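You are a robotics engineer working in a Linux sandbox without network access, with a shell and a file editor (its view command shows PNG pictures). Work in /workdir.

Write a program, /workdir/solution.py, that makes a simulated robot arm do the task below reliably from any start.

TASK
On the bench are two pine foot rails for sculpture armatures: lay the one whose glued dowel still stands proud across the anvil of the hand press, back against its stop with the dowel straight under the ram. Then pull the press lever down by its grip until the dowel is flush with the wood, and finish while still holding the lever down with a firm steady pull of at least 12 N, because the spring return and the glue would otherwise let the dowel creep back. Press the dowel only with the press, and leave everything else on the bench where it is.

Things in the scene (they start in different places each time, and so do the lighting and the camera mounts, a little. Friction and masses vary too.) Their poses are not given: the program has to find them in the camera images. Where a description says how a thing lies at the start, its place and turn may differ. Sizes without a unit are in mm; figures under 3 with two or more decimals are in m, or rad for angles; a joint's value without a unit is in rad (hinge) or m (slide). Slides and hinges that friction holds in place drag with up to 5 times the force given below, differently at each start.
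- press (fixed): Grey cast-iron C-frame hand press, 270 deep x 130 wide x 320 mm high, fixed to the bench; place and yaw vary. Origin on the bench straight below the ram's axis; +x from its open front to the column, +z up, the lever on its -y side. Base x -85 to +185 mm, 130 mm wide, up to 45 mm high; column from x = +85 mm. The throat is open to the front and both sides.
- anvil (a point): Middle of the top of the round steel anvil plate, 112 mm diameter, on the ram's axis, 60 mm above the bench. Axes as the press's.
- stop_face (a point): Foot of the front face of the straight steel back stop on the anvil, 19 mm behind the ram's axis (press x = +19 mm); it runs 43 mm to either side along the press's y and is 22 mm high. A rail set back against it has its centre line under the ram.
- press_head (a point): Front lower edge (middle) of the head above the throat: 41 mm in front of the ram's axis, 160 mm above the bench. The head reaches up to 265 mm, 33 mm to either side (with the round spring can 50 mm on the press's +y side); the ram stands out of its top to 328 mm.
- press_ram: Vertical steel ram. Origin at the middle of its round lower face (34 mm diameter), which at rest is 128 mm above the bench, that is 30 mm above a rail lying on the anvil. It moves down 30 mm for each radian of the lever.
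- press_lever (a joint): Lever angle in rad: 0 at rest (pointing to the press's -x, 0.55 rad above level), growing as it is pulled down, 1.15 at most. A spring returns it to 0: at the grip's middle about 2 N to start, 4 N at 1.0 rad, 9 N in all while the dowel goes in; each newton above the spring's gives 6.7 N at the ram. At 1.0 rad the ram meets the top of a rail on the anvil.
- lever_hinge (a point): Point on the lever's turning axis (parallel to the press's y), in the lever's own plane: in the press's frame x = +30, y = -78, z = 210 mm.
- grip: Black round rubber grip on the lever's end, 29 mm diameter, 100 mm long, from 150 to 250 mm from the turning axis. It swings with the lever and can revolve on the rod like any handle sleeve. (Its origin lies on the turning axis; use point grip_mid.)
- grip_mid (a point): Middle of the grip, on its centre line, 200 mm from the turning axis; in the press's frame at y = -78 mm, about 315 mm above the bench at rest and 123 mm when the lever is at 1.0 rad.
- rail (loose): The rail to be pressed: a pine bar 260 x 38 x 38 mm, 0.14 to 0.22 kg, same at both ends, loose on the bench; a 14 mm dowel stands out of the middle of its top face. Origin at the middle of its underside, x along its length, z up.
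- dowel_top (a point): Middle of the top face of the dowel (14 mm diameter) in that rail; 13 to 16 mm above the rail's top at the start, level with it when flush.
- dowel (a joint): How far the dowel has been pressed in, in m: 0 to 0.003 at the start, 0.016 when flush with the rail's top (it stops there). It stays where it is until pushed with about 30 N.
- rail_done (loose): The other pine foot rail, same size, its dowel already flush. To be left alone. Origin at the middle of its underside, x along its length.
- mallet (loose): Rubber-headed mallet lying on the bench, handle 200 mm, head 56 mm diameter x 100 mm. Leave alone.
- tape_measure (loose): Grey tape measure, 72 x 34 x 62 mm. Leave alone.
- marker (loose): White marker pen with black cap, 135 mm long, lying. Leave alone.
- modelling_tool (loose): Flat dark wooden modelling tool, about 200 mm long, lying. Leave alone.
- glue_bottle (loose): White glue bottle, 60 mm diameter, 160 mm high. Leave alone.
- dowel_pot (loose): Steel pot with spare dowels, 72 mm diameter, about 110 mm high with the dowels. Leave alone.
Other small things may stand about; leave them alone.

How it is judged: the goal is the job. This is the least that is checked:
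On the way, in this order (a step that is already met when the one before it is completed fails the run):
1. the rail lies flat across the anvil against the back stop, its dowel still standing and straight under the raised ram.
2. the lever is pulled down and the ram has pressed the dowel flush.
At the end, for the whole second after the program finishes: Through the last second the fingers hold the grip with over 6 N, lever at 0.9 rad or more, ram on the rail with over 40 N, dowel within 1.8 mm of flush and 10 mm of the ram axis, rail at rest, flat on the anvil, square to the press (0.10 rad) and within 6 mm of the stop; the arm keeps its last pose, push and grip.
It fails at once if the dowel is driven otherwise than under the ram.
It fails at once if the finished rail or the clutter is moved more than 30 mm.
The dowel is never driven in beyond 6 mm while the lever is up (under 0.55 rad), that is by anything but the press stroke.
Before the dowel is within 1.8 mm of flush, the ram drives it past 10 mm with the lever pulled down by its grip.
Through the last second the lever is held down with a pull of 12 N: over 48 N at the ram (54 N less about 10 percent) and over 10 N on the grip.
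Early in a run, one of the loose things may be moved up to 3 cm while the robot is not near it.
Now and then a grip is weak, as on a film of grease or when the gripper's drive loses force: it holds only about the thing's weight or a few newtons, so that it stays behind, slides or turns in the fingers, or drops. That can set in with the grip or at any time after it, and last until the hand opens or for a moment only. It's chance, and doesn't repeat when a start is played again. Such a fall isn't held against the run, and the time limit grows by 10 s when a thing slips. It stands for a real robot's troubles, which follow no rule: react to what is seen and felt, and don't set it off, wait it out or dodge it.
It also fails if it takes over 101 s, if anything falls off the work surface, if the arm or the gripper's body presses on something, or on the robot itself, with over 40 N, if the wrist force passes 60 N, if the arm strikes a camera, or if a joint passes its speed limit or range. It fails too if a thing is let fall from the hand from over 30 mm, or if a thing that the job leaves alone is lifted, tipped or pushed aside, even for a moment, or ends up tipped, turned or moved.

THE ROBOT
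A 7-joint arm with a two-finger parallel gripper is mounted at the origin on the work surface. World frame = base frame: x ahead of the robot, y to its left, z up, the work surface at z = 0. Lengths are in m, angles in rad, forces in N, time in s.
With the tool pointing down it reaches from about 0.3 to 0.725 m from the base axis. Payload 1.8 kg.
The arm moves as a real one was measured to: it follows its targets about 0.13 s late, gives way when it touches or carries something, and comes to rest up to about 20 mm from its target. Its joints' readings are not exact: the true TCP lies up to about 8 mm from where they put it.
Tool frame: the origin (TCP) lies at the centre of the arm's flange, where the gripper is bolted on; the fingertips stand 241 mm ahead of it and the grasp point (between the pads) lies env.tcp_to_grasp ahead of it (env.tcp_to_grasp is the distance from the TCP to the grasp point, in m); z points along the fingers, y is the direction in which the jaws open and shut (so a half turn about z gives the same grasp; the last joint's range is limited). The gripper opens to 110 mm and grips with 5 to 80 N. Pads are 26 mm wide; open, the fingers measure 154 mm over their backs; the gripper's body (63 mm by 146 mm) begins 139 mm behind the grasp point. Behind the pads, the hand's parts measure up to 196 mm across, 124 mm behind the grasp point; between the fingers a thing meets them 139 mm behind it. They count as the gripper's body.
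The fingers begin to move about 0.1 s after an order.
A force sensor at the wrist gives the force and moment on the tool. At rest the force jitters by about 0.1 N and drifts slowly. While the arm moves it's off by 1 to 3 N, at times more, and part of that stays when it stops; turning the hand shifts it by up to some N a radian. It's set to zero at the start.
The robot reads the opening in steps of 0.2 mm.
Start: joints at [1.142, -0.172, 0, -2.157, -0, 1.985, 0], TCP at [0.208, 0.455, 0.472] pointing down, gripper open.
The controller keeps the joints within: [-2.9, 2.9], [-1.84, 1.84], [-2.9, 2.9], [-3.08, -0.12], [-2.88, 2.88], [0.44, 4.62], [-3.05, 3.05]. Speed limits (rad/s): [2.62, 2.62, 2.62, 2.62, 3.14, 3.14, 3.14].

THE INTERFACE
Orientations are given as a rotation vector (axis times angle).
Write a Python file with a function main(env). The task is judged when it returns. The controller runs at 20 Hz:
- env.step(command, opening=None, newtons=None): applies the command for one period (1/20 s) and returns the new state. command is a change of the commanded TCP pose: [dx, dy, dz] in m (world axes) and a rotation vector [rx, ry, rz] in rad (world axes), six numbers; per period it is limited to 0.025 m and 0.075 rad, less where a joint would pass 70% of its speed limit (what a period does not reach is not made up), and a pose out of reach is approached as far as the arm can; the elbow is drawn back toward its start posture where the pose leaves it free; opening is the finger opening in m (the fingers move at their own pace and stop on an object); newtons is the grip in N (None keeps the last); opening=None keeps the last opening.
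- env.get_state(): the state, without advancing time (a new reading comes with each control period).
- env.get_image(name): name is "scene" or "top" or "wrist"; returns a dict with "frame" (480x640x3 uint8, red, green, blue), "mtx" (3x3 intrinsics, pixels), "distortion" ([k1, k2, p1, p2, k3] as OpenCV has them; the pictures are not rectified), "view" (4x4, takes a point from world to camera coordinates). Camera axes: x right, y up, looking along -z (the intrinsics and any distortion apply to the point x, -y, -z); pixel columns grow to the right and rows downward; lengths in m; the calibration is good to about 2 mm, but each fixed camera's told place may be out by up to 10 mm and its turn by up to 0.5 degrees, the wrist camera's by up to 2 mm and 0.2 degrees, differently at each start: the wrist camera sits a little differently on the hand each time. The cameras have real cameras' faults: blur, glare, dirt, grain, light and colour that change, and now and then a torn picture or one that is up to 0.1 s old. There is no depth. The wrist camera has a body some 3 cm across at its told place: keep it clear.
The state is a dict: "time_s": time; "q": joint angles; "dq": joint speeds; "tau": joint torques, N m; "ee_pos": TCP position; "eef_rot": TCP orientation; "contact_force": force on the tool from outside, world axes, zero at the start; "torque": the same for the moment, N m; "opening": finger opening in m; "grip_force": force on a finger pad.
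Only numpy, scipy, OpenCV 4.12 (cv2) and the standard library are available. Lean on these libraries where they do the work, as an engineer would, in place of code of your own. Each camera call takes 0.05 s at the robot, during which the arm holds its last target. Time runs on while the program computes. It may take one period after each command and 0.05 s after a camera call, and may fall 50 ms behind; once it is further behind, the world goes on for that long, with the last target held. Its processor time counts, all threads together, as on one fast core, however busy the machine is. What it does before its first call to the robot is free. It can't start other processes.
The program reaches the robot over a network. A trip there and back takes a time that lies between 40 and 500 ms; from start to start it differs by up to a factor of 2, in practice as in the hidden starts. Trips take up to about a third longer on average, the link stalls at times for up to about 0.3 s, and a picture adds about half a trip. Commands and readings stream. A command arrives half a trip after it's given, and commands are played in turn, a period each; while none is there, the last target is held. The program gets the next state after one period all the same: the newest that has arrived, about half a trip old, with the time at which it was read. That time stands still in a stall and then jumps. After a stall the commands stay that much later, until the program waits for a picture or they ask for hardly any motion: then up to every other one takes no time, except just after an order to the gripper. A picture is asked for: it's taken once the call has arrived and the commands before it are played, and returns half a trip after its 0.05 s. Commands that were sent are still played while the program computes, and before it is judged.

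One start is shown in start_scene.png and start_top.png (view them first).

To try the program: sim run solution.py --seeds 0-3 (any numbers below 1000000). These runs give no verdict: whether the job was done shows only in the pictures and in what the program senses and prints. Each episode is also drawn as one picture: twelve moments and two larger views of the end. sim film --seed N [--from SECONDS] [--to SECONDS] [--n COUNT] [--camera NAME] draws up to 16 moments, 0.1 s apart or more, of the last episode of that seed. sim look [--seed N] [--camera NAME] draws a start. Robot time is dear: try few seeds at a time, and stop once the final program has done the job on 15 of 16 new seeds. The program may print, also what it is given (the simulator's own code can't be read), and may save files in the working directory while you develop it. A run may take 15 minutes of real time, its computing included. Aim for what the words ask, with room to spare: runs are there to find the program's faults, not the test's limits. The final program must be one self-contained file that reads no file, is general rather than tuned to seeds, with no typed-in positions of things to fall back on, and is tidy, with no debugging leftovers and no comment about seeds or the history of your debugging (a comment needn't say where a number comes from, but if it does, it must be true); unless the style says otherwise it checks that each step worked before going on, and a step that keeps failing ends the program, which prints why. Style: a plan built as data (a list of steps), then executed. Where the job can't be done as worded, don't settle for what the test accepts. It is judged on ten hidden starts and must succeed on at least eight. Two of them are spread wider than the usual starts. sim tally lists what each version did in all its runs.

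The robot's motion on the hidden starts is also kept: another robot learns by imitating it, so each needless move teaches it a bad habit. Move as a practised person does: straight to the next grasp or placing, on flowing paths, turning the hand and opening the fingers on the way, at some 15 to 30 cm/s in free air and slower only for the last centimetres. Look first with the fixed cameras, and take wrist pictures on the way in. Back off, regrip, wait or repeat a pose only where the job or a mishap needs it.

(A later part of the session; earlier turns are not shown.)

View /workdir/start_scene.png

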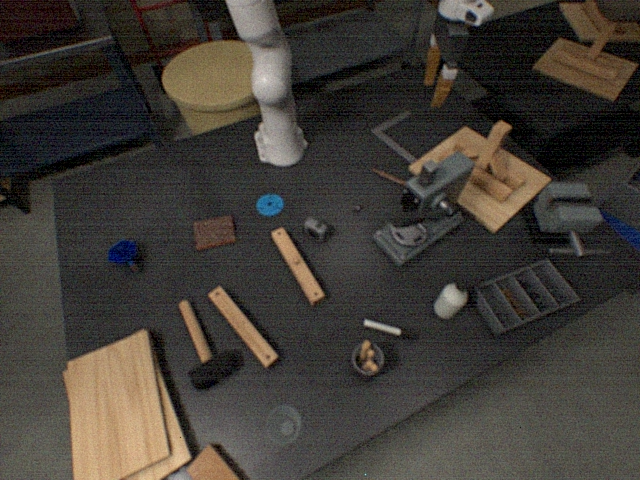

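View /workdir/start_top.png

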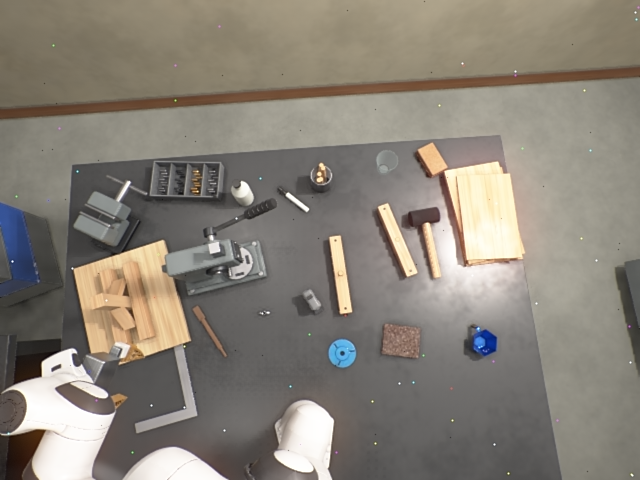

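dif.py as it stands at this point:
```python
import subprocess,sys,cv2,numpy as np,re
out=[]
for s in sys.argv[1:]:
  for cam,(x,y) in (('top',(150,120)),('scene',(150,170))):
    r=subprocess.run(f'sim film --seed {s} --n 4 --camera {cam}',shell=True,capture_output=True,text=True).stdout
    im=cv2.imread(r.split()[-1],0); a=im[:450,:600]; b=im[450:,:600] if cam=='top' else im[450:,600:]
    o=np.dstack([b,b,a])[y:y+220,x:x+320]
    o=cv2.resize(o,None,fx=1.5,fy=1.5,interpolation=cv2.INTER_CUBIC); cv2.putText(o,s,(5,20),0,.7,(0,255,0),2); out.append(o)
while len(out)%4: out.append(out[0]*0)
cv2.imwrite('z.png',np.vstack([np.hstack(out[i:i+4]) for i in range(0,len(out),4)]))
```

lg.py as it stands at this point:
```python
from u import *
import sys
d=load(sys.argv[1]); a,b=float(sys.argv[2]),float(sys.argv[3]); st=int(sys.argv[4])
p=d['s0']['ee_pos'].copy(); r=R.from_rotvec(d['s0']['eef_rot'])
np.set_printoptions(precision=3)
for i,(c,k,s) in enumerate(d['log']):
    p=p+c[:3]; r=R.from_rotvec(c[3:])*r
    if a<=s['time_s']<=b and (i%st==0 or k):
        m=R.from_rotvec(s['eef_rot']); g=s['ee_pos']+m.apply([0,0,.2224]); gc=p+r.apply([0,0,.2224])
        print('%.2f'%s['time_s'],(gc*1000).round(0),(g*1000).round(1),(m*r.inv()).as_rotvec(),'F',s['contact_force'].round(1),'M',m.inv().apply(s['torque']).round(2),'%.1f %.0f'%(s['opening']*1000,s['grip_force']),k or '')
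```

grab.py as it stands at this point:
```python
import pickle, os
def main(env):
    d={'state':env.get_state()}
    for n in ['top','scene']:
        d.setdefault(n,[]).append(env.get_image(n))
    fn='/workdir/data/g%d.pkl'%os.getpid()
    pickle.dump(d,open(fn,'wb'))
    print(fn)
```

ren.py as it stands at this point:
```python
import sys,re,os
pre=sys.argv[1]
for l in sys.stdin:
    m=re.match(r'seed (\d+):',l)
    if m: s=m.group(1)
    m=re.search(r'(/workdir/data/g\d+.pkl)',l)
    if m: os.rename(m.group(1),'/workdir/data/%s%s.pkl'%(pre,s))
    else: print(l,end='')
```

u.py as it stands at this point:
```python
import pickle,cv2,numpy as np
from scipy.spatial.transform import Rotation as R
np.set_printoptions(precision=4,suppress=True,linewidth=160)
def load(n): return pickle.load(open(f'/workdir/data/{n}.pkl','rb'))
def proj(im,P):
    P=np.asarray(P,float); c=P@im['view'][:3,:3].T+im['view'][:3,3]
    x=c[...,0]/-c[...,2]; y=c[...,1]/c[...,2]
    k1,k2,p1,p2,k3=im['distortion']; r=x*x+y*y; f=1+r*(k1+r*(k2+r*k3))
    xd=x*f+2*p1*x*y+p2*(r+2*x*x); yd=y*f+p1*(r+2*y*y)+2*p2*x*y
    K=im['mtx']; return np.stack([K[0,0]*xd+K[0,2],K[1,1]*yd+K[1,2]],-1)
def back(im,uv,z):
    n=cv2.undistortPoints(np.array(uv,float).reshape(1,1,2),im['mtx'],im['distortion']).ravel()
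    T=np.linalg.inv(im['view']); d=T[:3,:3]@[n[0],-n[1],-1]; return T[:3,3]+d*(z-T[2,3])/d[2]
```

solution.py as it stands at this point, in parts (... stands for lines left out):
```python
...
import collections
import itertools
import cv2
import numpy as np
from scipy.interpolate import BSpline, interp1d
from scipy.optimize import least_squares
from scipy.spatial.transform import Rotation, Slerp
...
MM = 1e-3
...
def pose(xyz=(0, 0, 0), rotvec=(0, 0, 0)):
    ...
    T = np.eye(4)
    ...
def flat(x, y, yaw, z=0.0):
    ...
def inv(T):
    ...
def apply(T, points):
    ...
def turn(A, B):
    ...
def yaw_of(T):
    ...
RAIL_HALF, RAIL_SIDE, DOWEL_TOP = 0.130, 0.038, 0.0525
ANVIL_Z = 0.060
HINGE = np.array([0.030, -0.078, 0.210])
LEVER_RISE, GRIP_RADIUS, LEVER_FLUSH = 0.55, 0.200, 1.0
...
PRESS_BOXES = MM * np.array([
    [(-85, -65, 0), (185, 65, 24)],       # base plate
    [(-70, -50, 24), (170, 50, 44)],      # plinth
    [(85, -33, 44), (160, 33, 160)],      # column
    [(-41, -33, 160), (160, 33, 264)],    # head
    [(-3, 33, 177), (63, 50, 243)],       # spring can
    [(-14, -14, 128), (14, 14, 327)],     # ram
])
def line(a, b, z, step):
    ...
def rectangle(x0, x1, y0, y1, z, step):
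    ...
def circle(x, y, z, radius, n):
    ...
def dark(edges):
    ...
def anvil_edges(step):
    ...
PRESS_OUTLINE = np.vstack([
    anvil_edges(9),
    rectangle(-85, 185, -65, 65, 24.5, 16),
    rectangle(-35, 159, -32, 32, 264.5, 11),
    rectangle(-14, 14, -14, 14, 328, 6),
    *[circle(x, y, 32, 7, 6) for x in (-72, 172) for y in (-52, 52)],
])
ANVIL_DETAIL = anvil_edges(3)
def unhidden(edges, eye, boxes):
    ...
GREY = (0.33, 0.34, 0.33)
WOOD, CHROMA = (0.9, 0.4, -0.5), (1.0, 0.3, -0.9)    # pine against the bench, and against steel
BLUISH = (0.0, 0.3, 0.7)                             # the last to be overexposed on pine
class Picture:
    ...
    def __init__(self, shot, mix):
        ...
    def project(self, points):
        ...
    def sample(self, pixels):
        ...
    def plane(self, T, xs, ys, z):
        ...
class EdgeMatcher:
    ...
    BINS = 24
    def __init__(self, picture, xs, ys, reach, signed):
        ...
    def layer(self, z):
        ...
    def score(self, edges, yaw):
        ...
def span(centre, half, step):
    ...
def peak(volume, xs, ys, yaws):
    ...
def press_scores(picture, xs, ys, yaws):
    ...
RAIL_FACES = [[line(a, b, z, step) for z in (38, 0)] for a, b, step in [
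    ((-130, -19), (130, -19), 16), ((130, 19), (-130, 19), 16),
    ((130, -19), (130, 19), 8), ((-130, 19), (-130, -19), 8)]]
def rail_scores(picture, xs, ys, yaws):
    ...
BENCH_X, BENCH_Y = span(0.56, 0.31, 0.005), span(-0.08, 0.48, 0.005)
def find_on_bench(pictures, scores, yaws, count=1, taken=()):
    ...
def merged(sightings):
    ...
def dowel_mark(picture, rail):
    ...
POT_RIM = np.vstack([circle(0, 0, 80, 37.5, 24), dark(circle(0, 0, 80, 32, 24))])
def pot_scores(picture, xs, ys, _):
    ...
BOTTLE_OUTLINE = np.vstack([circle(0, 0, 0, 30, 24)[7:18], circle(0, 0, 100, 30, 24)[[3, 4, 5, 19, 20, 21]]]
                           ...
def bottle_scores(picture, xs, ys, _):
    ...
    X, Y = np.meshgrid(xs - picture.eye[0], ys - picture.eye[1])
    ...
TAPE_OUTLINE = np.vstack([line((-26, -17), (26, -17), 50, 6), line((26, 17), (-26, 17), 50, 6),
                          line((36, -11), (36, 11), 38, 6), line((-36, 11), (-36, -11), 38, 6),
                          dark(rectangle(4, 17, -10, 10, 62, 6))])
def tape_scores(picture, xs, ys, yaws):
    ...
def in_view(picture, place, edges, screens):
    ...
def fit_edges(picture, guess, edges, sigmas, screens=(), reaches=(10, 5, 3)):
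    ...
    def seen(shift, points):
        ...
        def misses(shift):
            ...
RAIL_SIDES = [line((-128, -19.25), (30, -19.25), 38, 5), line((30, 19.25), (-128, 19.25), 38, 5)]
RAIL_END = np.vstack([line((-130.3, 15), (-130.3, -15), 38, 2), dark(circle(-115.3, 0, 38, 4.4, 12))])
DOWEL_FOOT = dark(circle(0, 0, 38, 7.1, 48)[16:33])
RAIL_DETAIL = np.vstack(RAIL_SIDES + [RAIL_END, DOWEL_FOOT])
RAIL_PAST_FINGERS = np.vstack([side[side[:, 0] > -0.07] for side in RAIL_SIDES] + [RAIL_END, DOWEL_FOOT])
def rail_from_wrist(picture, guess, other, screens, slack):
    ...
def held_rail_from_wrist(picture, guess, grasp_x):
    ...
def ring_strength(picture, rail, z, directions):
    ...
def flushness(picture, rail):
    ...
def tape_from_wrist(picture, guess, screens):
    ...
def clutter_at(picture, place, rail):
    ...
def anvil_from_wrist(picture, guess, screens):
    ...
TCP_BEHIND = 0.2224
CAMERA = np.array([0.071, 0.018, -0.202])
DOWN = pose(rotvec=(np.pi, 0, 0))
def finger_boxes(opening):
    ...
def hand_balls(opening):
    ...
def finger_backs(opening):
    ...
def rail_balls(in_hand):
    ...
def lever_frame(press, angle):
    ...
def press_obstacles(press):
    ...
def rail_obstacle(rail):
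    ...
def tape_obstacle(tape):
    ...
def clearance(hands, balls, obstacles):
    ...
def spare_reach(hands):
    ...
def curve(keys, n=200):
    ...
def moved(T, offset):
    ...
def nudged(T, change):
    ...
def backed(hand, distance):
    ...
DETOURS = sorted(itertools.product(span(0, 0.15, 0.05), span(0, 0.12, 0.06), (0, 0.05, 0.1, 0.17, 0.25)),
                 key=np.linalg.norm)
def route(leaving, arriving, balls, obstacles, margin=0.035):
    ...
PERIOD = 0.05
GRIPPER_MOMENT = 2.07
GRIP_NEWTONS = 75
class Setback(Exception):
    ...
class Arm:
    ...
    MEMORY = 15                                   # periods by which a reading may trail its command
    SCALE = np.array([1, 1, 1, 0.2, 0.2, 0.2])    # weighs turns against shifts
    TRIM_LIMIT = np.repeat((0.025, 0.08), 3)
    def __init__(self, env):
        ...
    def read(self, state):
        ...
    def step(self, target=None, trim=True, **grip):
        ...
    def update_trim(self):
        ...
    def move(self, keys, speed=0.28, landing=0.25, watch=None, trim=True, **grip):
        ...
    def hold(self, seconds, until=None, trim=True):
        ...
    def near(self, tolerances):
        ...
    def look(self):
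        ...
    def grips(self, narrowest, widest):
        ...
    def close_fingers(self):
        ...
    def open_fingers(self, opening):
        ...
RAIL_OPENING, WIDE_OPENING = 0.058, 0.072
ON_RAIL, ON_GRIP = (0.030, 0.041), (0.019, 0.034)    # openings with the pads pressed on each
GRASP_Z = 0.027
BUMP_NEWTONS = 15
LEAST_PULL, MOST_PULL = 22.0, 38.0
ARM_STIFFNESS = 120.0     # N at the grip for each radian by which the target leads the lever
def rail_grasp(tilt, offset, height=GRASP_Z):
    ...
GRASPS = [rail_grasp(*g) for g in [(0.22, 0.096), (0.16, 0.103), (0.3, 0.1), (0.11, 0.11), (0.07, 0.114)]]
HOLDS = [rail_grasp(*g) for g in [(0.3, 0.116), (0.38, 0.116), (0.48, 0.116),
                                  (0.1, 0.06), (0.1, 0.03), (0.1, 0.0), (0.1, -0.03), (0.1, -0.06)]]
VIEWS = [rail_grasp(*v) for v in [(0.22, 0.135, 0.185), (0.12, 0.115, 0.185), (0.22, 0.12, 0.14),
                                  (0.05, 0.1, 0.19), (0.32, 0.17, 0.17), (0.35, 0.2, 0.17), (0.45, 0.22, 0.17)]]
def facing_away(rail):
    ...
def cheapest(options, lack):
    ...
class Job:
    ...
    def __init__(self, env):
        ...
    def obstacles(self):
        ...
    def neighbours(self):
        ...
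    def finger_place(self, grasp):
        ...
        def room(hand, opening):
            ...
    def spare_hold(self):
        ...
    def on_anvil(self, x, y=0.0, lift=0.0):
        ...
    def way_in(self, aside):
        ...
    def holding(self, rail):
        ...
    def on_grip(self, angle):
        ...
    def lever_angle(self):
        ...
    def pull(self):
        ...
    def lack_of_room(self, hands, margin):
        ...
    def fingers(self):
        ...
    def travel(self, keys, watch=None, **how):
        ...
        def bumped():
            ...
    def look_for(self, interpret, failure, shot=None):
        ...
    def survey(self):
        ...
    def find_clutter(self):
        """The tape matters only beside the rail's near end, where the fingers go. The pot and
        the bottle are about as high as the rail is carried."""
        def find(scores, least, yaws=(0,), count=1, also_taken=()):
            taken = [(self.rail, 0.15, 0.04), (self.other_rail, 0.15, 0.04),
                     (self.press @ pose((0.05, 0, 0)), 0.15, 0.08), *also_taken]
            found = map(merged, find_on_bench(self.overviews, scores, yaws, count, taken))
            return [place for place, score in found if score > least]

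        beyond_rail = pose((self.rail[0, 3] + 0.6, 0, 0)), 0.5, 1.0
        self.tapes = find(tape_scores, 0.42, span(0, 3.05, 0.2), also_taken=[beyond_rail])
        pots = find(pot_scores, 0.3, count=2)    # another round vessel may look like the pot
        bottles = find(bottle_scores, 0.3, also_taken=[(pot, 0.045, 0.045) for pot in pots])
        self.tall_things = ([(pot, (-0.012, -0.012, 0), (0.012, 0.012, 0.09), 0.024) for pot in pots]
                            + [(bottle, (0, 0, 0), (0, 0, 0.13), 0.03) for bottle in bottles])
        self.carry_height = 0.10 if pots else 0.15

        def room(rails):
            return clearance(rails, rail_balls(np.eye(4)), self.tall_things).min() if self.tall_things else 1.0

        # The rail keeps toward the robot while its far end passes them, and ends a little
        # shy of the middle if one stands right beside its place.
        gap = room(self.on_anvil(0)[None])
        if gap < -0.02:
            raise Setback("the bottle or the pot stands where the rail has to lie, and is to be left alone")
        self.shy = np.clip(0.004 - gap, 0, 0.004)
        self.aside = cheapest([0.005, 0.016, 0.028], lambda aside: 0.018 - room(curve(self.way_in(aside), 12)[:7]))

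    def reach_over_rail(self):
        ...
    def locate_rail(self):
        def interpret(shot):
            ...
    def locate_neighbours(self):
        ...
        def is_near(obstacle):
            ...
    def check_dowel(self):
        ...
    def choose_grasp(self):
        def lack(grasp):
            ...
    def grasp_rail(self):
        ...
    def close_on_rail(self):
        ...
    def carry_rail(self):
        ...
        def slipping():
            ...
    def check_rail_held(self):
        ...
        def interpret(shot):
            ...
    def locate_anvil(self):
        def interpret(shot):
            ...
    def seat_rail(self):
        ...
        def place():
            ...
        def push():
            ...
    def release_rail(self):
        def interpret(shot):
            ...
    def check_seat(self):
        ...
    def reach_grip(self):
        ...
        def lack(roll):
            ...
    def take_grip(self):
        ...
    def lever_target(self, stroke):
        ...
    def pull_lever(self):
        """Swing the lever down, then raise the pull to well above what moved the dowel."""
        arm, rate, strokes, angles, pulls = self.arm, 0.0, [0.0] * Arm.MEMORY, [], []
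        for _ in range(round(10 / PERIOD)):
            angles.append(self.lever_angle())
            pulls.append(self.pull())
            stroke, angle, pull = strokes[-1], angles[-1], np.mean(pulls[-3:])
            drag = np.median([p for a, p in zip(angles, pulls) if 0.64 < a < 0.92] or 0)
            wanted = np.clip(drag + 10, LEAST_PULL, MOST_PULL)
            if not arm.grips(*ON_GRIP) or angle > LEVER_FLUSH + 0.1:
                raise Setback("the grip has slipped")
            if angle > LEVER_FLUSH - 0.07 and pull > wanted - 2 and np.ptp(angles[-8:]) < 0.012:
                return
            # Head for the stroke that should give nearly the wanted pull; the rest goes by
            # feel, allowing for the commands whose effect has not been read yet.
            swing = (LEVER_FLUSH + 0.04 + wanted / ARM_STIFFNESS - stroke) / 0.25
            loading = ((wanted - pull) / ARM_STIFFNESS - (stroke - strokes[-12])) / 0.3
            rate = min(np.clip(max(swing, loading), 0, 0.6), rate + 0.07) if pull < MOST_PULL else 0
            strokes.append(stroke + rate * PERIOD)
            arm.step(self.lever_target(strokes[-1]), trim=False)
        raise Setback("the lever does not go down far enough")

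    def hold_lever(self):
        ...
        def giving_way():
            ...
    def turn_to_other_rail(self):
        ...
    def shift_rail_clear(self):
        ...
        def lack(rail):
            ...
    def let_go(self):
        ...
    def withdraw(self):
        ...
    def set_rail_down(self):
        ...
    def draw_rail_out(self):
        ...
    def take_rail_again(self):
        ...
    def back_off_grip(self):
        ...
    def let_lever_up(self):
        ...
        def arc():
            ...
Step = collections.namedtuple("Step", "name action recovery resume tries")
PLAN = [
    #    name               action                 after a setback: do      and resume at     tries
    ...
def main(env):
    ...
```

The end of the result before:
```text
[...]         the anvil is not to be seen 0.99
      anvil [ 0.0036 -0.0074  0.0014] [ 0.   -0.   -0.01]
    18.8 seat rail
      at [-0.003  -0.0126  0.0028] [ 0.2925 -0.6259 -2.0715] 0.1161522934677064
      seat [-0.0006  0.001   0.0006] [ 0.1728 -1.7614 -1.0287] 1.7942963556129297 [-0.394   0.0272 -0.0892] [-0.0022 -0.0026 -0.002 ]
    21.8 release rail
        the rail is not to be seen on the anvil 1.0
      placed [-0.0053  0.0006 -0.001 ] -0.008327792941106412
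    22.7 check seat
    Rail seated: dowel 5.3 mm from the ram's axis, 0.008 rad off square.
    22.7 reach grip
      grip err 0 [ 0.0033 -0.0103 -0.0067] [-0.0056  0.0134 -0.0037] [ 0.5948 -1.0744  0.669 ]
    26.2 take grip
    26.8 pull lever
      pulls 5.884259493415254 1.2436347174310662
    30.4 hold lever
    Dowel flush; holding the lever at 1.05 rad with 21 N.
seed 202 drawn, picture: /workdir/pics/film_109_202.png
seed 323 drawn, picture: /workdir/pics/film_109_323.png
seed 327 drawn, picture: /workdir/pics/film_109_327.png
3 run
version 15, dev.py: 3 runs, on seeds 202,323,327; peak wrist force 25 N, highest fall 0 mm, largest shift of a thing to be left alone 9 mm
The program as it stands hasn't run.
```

```bash
cd /workdir && python3 dif.py 202 323 327; python3 lg.py j323 8.4 11.6 3; python3 lg.py j323 26.0 31 4
```

View /workdir/z.png

View /workdir/pics/film_109_323.png

```text
8.43 [ 379. -437.   32.] [ 374.8 -434.    35.3] [-0.007  0.006  0.011] F [ 0.6 -0.3  0.1] M [ 0.02 -0.48 -0.  ] 58.1 0 
8.59 [ 379. -437.   32.] [ 375.1 -434.    33.7] [-0.008  0.007  0.011] F [ 0.2 -0.3  0. ] M [ 0.05 -0.46 -0.  ] 51.1 0 
8.71 [ 379. -437.   37.] [ 376.  -434.1   33.2] [-0.011  0.007  0.011] F [-0.4 -0.   2.2] M [ 0.25 -0.51 -0.03] 35.7 75 
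8.90 [ 378. -435.   56.] [ 376.9 -434.7   33.2] [-0.02   0.009  0.011] F [-0.3  0.   0.9] M [ 0.14 -0.53 -0.01] 35.7 75 
9.05 [ 377. -434.   77.] [ 376.7 -432.7   34.2] [-0.018  0.007  0.012] F [ 0.5 -0.6 -2. ] M [ 0.02 -0.61 -0.01] 37.2 13 {'newtons': 10}
9.21 [ 377. -434.   67.] [ 376.3 -430.5   45.7] [-0.012  0.009  0.017] F [ 0.7 -1.  -4. ] M [ 0.04 -0.73  0.  ] 36.1 9 
9.34 [ 377. -434.   53.] [ 376.6 -431.9   63.8] [-0.013  0.007  0.018] F [ 0.9 -0.1 -0.7] M [ 0.03 -0.69  0.  ] 37.2 10 
9.47 [ 377. -434.   42.] [ 376.2 -434.9   68.7] [-0.016  0.004  0.015] F [ 1.1 -0.6 -1.9] M [ 0.11 -0.76 -0.01] 37.2 10 
9.63 [ 377. -434.   37.] [ 370.7 -434.3   60.4] [-0.007  0.016  0.01 ] F [-0.1 -0.5 -2. ] M [ 0.01 -0.77  0.  ] 37.2 10 
9.79 [ 377. -434.   35.] [ 367.9 -432.8   48.1] [-0.001  0.023  0.012] F [-0.1 -1.2 -1.4] M [-0.04 -0.67 -0.  ] 37.2 10 
9.95 [ 377. -434.   35.] [ 369.9 -431.2   40.1] [0.004 0.017 0.012] F [ 0.  -0.4 -0.5] M [-0.04 -0.47 -0.01] 37.2 10 
10.03 [ 377. -434.   35.] [ 371.  -430.5   37.9] [0.005 0.014 0.013] F [ 0.2 -0.1 -0.7] M [-0.08 -0.44  0.  ] 37.2 10 {'opening': 0.058}
10.03 [ 377. -434.   35.] [ 371.  -430.5   37.9] [0.005 0.014 0.013] F [ 0.2 -0.1 -0.7] M [-0.08 -0.44  0.  ] 37.2 10 
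10.40 [ 377. -434.   35.] [ 372.4 -430.8   37. ] [0.003 0.01  0.013] F [0.3 0.3 1.2] M [ 0.14 -0.2  -0.05] 37.2 10 
10.53 [ 376. -435.   42.] [ 372.2 -431.1   36.9] [0.008 0.012 0.014] F [-0.2 -0.5 -0.1] M [ 0.01 -0.57  0.03] 44.2 0 
10.70 [ 373. -436.   63.] [ 372.1 -431.4   36.3] [0.011 0.014 0.013] F [ 0.6 -0.3  0. ] M [-0.01 -0.45 -0.02] 57.7 0 
10.84 [ 368. -437.   89.] [ 372.2 -431.3   35.7] [0.014 0.016 0.014] F [ 0.1 -0.6 -0.2] M [-0.   -0.48 -0.01] 57.9 0 
11.00 [ 363. -438.  112.] [ 374.8 -431.3   39.1] [0.013 0.011 0.015] F [ 0.7  0.  -0.6] M [ 0.06 -0.52 -0.02] 58.1 0 
11.15 [ 358. -439.  126.] [ 378.3 -433.2   55.1] [ 0.003 -0.006  0.02 ] F [ 1.5 -0.3 -0.4] M [ 0.03 -0.45 -0.02] 58.1 0 
11.29 [ 353. -438.  133.] [ 377.5 -435.3   79.1] [-0.001 -0.024  0.01 ] F [ 1.7 -1.  -1.5] M [ 0.01 -0.5  -0.01] 58.1 0 
11.45 [ 348. -437.  136.] [ 372.6 -438.1  105.7] [-0.002 -0.043 -0.004] F [-0.5 -1.   1.4] M [ 0.   -0.5   0.01] 58.1 0 
11.56 [ 346. -436.  137.] [ 368.  -439.3  118.3] [-0.003 -0.05  -0.011] F [-0.3 -0.4  1.3] M [ 0.01 -0.53  0.02] 58.1 0 {'opening': 0.058}
11.60 [ 344. -436.  140.] [ 366.2 -439.4  121.6] [-0.004 -0.051 -0.014] F [0.3 0.4 1.3] M [ 0.02 -0.53  0.  ] 58.1 0 
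26.04 [674. -10. 316.] [679.8  -1.1 331.6] [-0.001  0.024  0.012] F [-0.2 -1.2 -0. ] M [ 0.17 -1.17  0.03] 72.0 0 
26.23 [670.  -9. 315.] [682.8 -10.2 319.5] [-0.013  0.029  0.009] F [ 0.8 -1.3  0.7] M [ 0.15 -1.21  0.05] 72.0 0 {'opening': 0.0, 'newtons': 75}
26.42 [670.  -9. 315.] [683.9 -13.7 312.4] [-0.019  0.025  0.01 ] F [-0.3 -0.9  0.1] M [ 0.18 -1.25  0.03] 72.0 0 
26.63 [670.  -9. 315.] [679.6 -13.2 310.6] [-0.019  0.02   0.012] F [-0.5 -0.9  0.6] M [ 0.12 -1.27  0.05] 57.7 0 
26.85 [670. -10. 313.] [667.6 -14.6 310.6] [-0.03   0.033  0.002] F [-2.6 -1.2 -0.9] M [-0.61 -1.4  -0.01] 22.4 75 
27.04 [670. -16. 302.] [667.6 -14.6 310.6] [-0.094  0.025  0.001] F [-2.7 -1.4 -0.1] M [-0.69 -1.33 -0.04] 22.4 75 
27.24 [671. -25. 281.] [667.7 -14.7 310.2] [-0.197  0.011 -0.005] F [-3.5 -0.8  3.1] M [-0.98 -0.86 -0.17] 22.4 75 
27.45 [672. -32. 258.] [668.3 -18.3 302.5] [-0.26   0.002 -0.007] F [-3.5 -1.3  2.6] M [-0.95 -0.46 -0.21] 22.4 75 
27.65 [673. -36. 234.] [669.8 -27.  281.7] [-0.267  0.003 -0.004] F [-2.1 -0.7  3.4] M [-0.84 -0.76 -0.25] 22.4 75 
27.85 [673. -37. 210.] [671.  -34.2 256.6] [-0.26   0.002 -0.001] F [-1.9 -0.3  2.9] M [-0.48 -0.68 -0.24] 22.4 75 
28.02 [672. -35. 187.] [671.6 -37.1 239.1] [-0.277 -0.009  0.002] F [-0.6 -0.1  2.2] M [ 0.08 -0.48 -0.25] 22.4 75 
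28.25 [672. -31. 163.] [672.1 -38.6 215.7] [-0.258 -0.019  0.002] F [0.6 1.2 2. ] M [ 0.42 -0.15 -0.26] 22.4 75 
28.44 [671. -24. 140.] [672.2 -37.9 197.3] [-0.275 -0.024  0.001] F [ 1.4 -0.8  6.2] M [ 0.21  0.18 -0.24] 22.4 75 
28.62 [670. -14. 118.] [672.  -35.9 181.7] [-0.269 -0.028 -0.001] F [ 0.4 -0.2  5.6] M [ 0.43  0.49 -0.24] 22.4 75 
28.85 [669.  -4.  99.] [671.5 -29.9 154.8] [-0.137 -0.02  -0.002] F [ 1.9 -3.2  6.4] M [ 0.9   0.73 -0.27] 22.4 75 
29.05 [669.   0.  89.] [670.7 -21.5 130.7] [-0.038 -0.012 -0.004] F [ 0.2 -1.6  8.2] M [ 0.65  0.15 -0.27] 22.4 75 
29.24 [668.   2.  85.] [670.  -13.8 113.6] [-0.019 -0.001 -0.   ] F [-3.  -6.3 18.1] M [-0.72  0.08 -0.28] 22.4 75 
29.45 [668.   3.  84.] [670.  -13.8 113.8] [-0.018 -0.002 -0.001] F [-3.2 -6.4 15.7] M [-1.05  0.42 -0.28] 22.4 75 
29.66 [668.   3.  83.] [670.  -13.7 113.7] [-0.017 -0.003 -0.001] F [-3.6 -7.3 17.1] M [-1.21  0.51 -0.28] 22.4 75 
29.85 [668.   4.  81.] [670.  -13.6 113.6] [-0.015 -0.003 -0.002] F [-3.9 -7.8 17.8] M [-1.29  0.53 -0.3 ] 22.4 75 
30.06 [668.   5.  80.] [670.1 -13.6 113.6] [-0.013 -0.004 -0.002] F [-4.6 -8.2 18.4] M [-1.42  0.55 -0.3 ] 22.4 75 
30.26 [668.   5.  79.] [670.1 -13.4 113.5] [-0.011 -0.005 -0.003] F [-4.8 -8.8 19.6] M [-1.55  0.53 -0.33] 22.4 75 
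30.45 [668.   5.  79.] [670.1 -13.4 113.4] [-0.01  -0.005 -0.004] F [-5.  -9.  20.1] M [-1.65  0.52 -0.34] 22.4 75 
30.65 [668.   5.  79.] [670.1 -13.4 113.4] [-0.008 -0.006 -0.004] F [-4.9 -9.3 20.3] M [-1.65  0.58 -0.34] 22.4 75 
30.85 [668.   5.  79.] [670.1 -13.4 113.5] [-0.007 -0.006 -0.005] F [-5.  -9.4 20.2] M [-1.68  0.61 -0.33] 22.4 75
```

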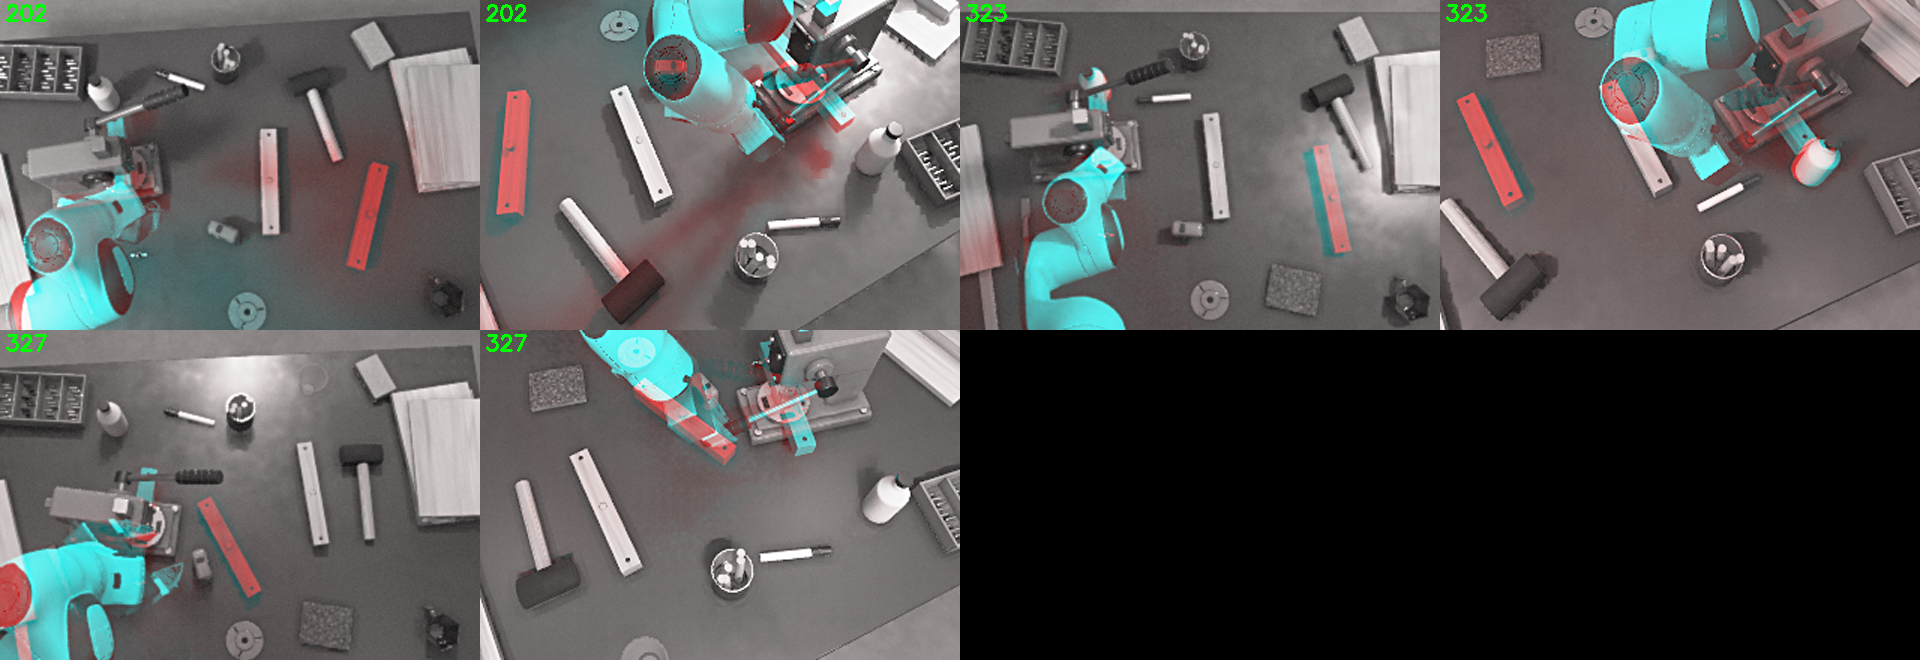

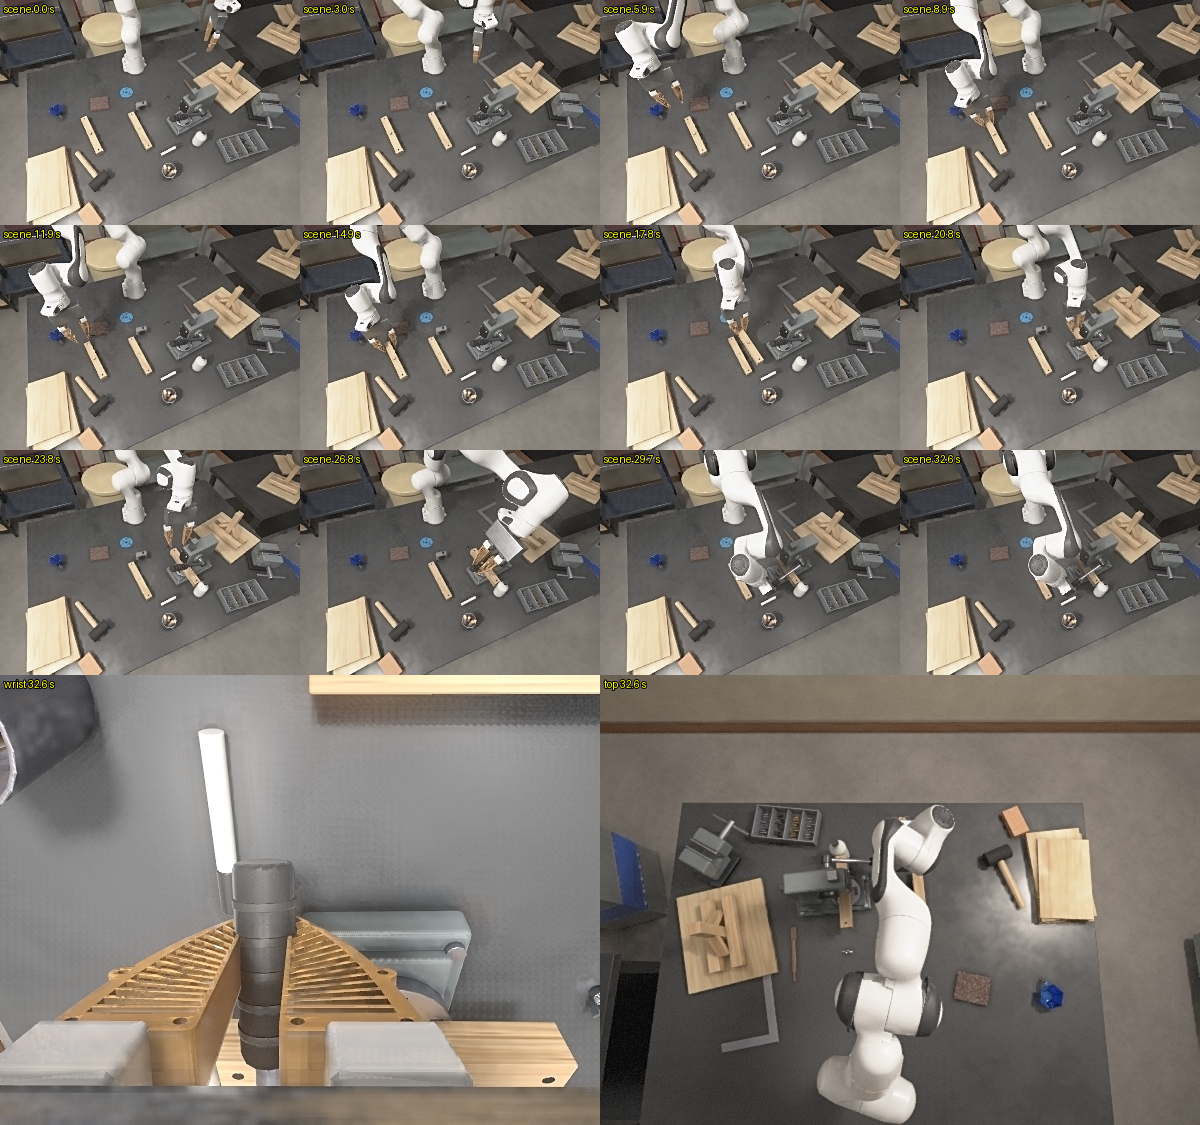

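```bash
cd /workdir && python3 - <<'E'
j=open('job.py').read()
j=j.replace("if gap < -0.02:","if gap < -0.012:")
j=j.replace('''        # shy of the middle if one stands right beside its place.
''','''        # shy of the middle if one stands right beside its place. The balls overstate its length.
''')
j=j.replace("angle > LEVER_FLUSH + 0.1:","angle > LEVER_FLUSH + 0.12:")
open('job.py','w').write(j)
E
cat vis.py ctl.py job.py > full.py; grep -v '#DBG' full.py > solution.py; python3 -m pyflakes solution.py; sim run solution.py --seeds 204-209; sim tally | tail -1
```

```text
seed 204: ran (22.31 s, 0.66 s of it while the program computed)
  peaks (forces smoothed over 0.04 s; joint_speed as a share of its limit): {'wrist_N': 24.76, 'joint_speed': 0.44}
  printed:
    Rail seated: dowel 1.2 mm from the ram's axis, 0.019 rad off square.
    Dowel flush; holding the lever at 1.03 rad with 22 N.
seed 205: ran (27.81 s, 0.66 s of it while the program computed)
  peaks (forces smoothed over 0.04 s; joint_speed as a share of its limit): {'wrist_N': 24.87, 'joint_speed': 0.46}
  printed:
    Setback at 'choose grasp': the rail lies too far in under the lever.
    Rail seated: dowel 0.8 mm from the ram's axis, 0.008 rad off square.
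    Dowel flush; holding the lever at 1.00 rad with 25 N.
seed 206: ran (34.38 s, 0.72 s of it while the program computed)
  peaks (forces smoothed over 0.04 s; joint_speed as a share of its limit): {'wrist_N': 26.09, 'joint_speed': 0.43}
  printed:
    Setback at 'check hold': the rail has turned in the fingers.
    Rail seated: dowel 1.3 mm from the ram's axis, 0.013 rad off square.
    Dowel flush; holding the lever at 0.99 rad with 26 N.
seed 207: ran (23.67 s, 0.6 s of it while the program computed)
  peaks (forces smoothed over 0.04 s; joint_speed as a share of its limit): {'wrist_N': 20.76, 'joint_speed': 0.44}
  printed:
    Rail seated: dowel 0.7 mm from the ram's axis, 0.001 rad off square.
    Dowel flush; holding the lever at 1.04 rad with 21 N.
seed 208: ran (5.94 s, 1.56 s of it while the program computed)
  peaks (forces smoothed over 0.04 s; joint_speed as a share of its limit): {'wrist_N': 0.05, 'joint_speed': 0.0}
  printed:
    Setback at 'find clutter': the bottle or the pot stands where the rail has to lie, and is to be left alone.
    Setback at 'find clutter': the bottle or the pot stands where the rail has to lie, and is to be left alone.
    Giving up at 'find clutter': the bottle or the pot stands where the rail has to lie, and is to be left alone.
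seed 209: ran (25.18 s, 0.48 s of it while the program computed)
  peaks (forces smoothed over 0.04 s; joint_speed as a share of its limit): {'wrist_N': 29.53, 'joint_speed': 0.52}
  printed:
    Rail seated: dowel 1.5 mm from the ram's axis, 0.008 rad off square.
    Dowel flush; holding the lever at 1.00 rad with 27 N.
seed 204 drawn, picture: /workdir/pics/film_115_204.png
seed 205 drawn, picture: /workdir/pics/film_115_205.png
seed 206 drawn, picture: /workdir/pics/film_115_206.png
seed 207 drawn, picture: /workdir/pics/film_115_207.png
seed 209 drawn, picture: /workdir/pics/film_115_209.png
6 run
version 16, solution.py as it stands: 6 runs, on seeds 204-209; peak wrist force 30 N, highest fall 2 mm, largest shift of a thing to be left alone 10 mm
```

```bash
cd /workdir && python3 dif.py 204 205 206 207 209; cp z.png z1.png; sim run grab.py --seeds 208 | python3 ren.py s | tail -1; python3 - <<'E'
from u import *
from full import *
d=load('s208'); shots=[d['top'][0],d['scene'][0]]
G=[Picture(x,GREY) for x in shots]
R=[merged(r)[0] for r in find_on_bench([Picture(x,WOOD) for x in shots],rail_scores,span(0,np.pi/2,.05),2)]
P=find_on_bench(G,press_scores,span(np.pi/2,.9,.06))[0]; pr,ps=merged(P)
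tk=[(r,.15,.04) for r in R]+[(pr@pose((.05,0,0)),.15,.08)]
pots=[merged(p) for p in find_on_bench(G,pot_scores,[0],2,tk)]
B=find_on_bench(G,bottle_scores,[0],1,tk+[(p,.045,.045) for p,s in pots if s>.3])[0]; bo,bs=merged(B)
print(P,B,[(p[:2,3],s) for p,s in pots]); print((inv(pr)@bo)[:2,3])
ims=[]
for g,s in zip(G,shots):
    im=s['frame'][:,:,::-1]; c=g.project(apply(pr,(0,-.1,.05))).astype(int)
    im=cv2.resize(im[c[1]-80:c[1]+80,c[0]-90:c[0]+90],None,fx=4,fy=4,interpolation=cv2.INTER_CUBIC)
    for T,E,col in ((bo,np.vstack([circle(0,0,0,30,24),circle(0,0,100,30,24)]),(255,255,0)),(pr,rectangle(-19,19,-130,130,98,8),(0,0,255))):
        for u in g.project(apply(T,E[:,:3])): cv2.circle(im,tuple(np.int32((u-c+(90.5,80.5))*4)),2,col,-1)
    ims.append(im)
cv2.imwrite('z.png',np.hstack(ims))
E
```

View /workdir/z1.png

View /workdir/z.png

```text
1 run
[(array([0.597 , 0.193 , 1.6008]), 0.6281430125236511), (array([0.603 , 0.203 , 1.5858]), 0.4041295051574707)] [(array([ 0.724,  0.193, -0.06 ]), 0.746783971786499), (array([ 0.73 ,  0.205, -0.06 ]), 0.6598309874534607)] [(array([ 0.8146, -0.1437]), np.float64(0.5658783316612244)), (array([ 0.8417, -0.3457]), np.float64(0.5526660233736038))]
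[-0.0009 -0.1279]
```

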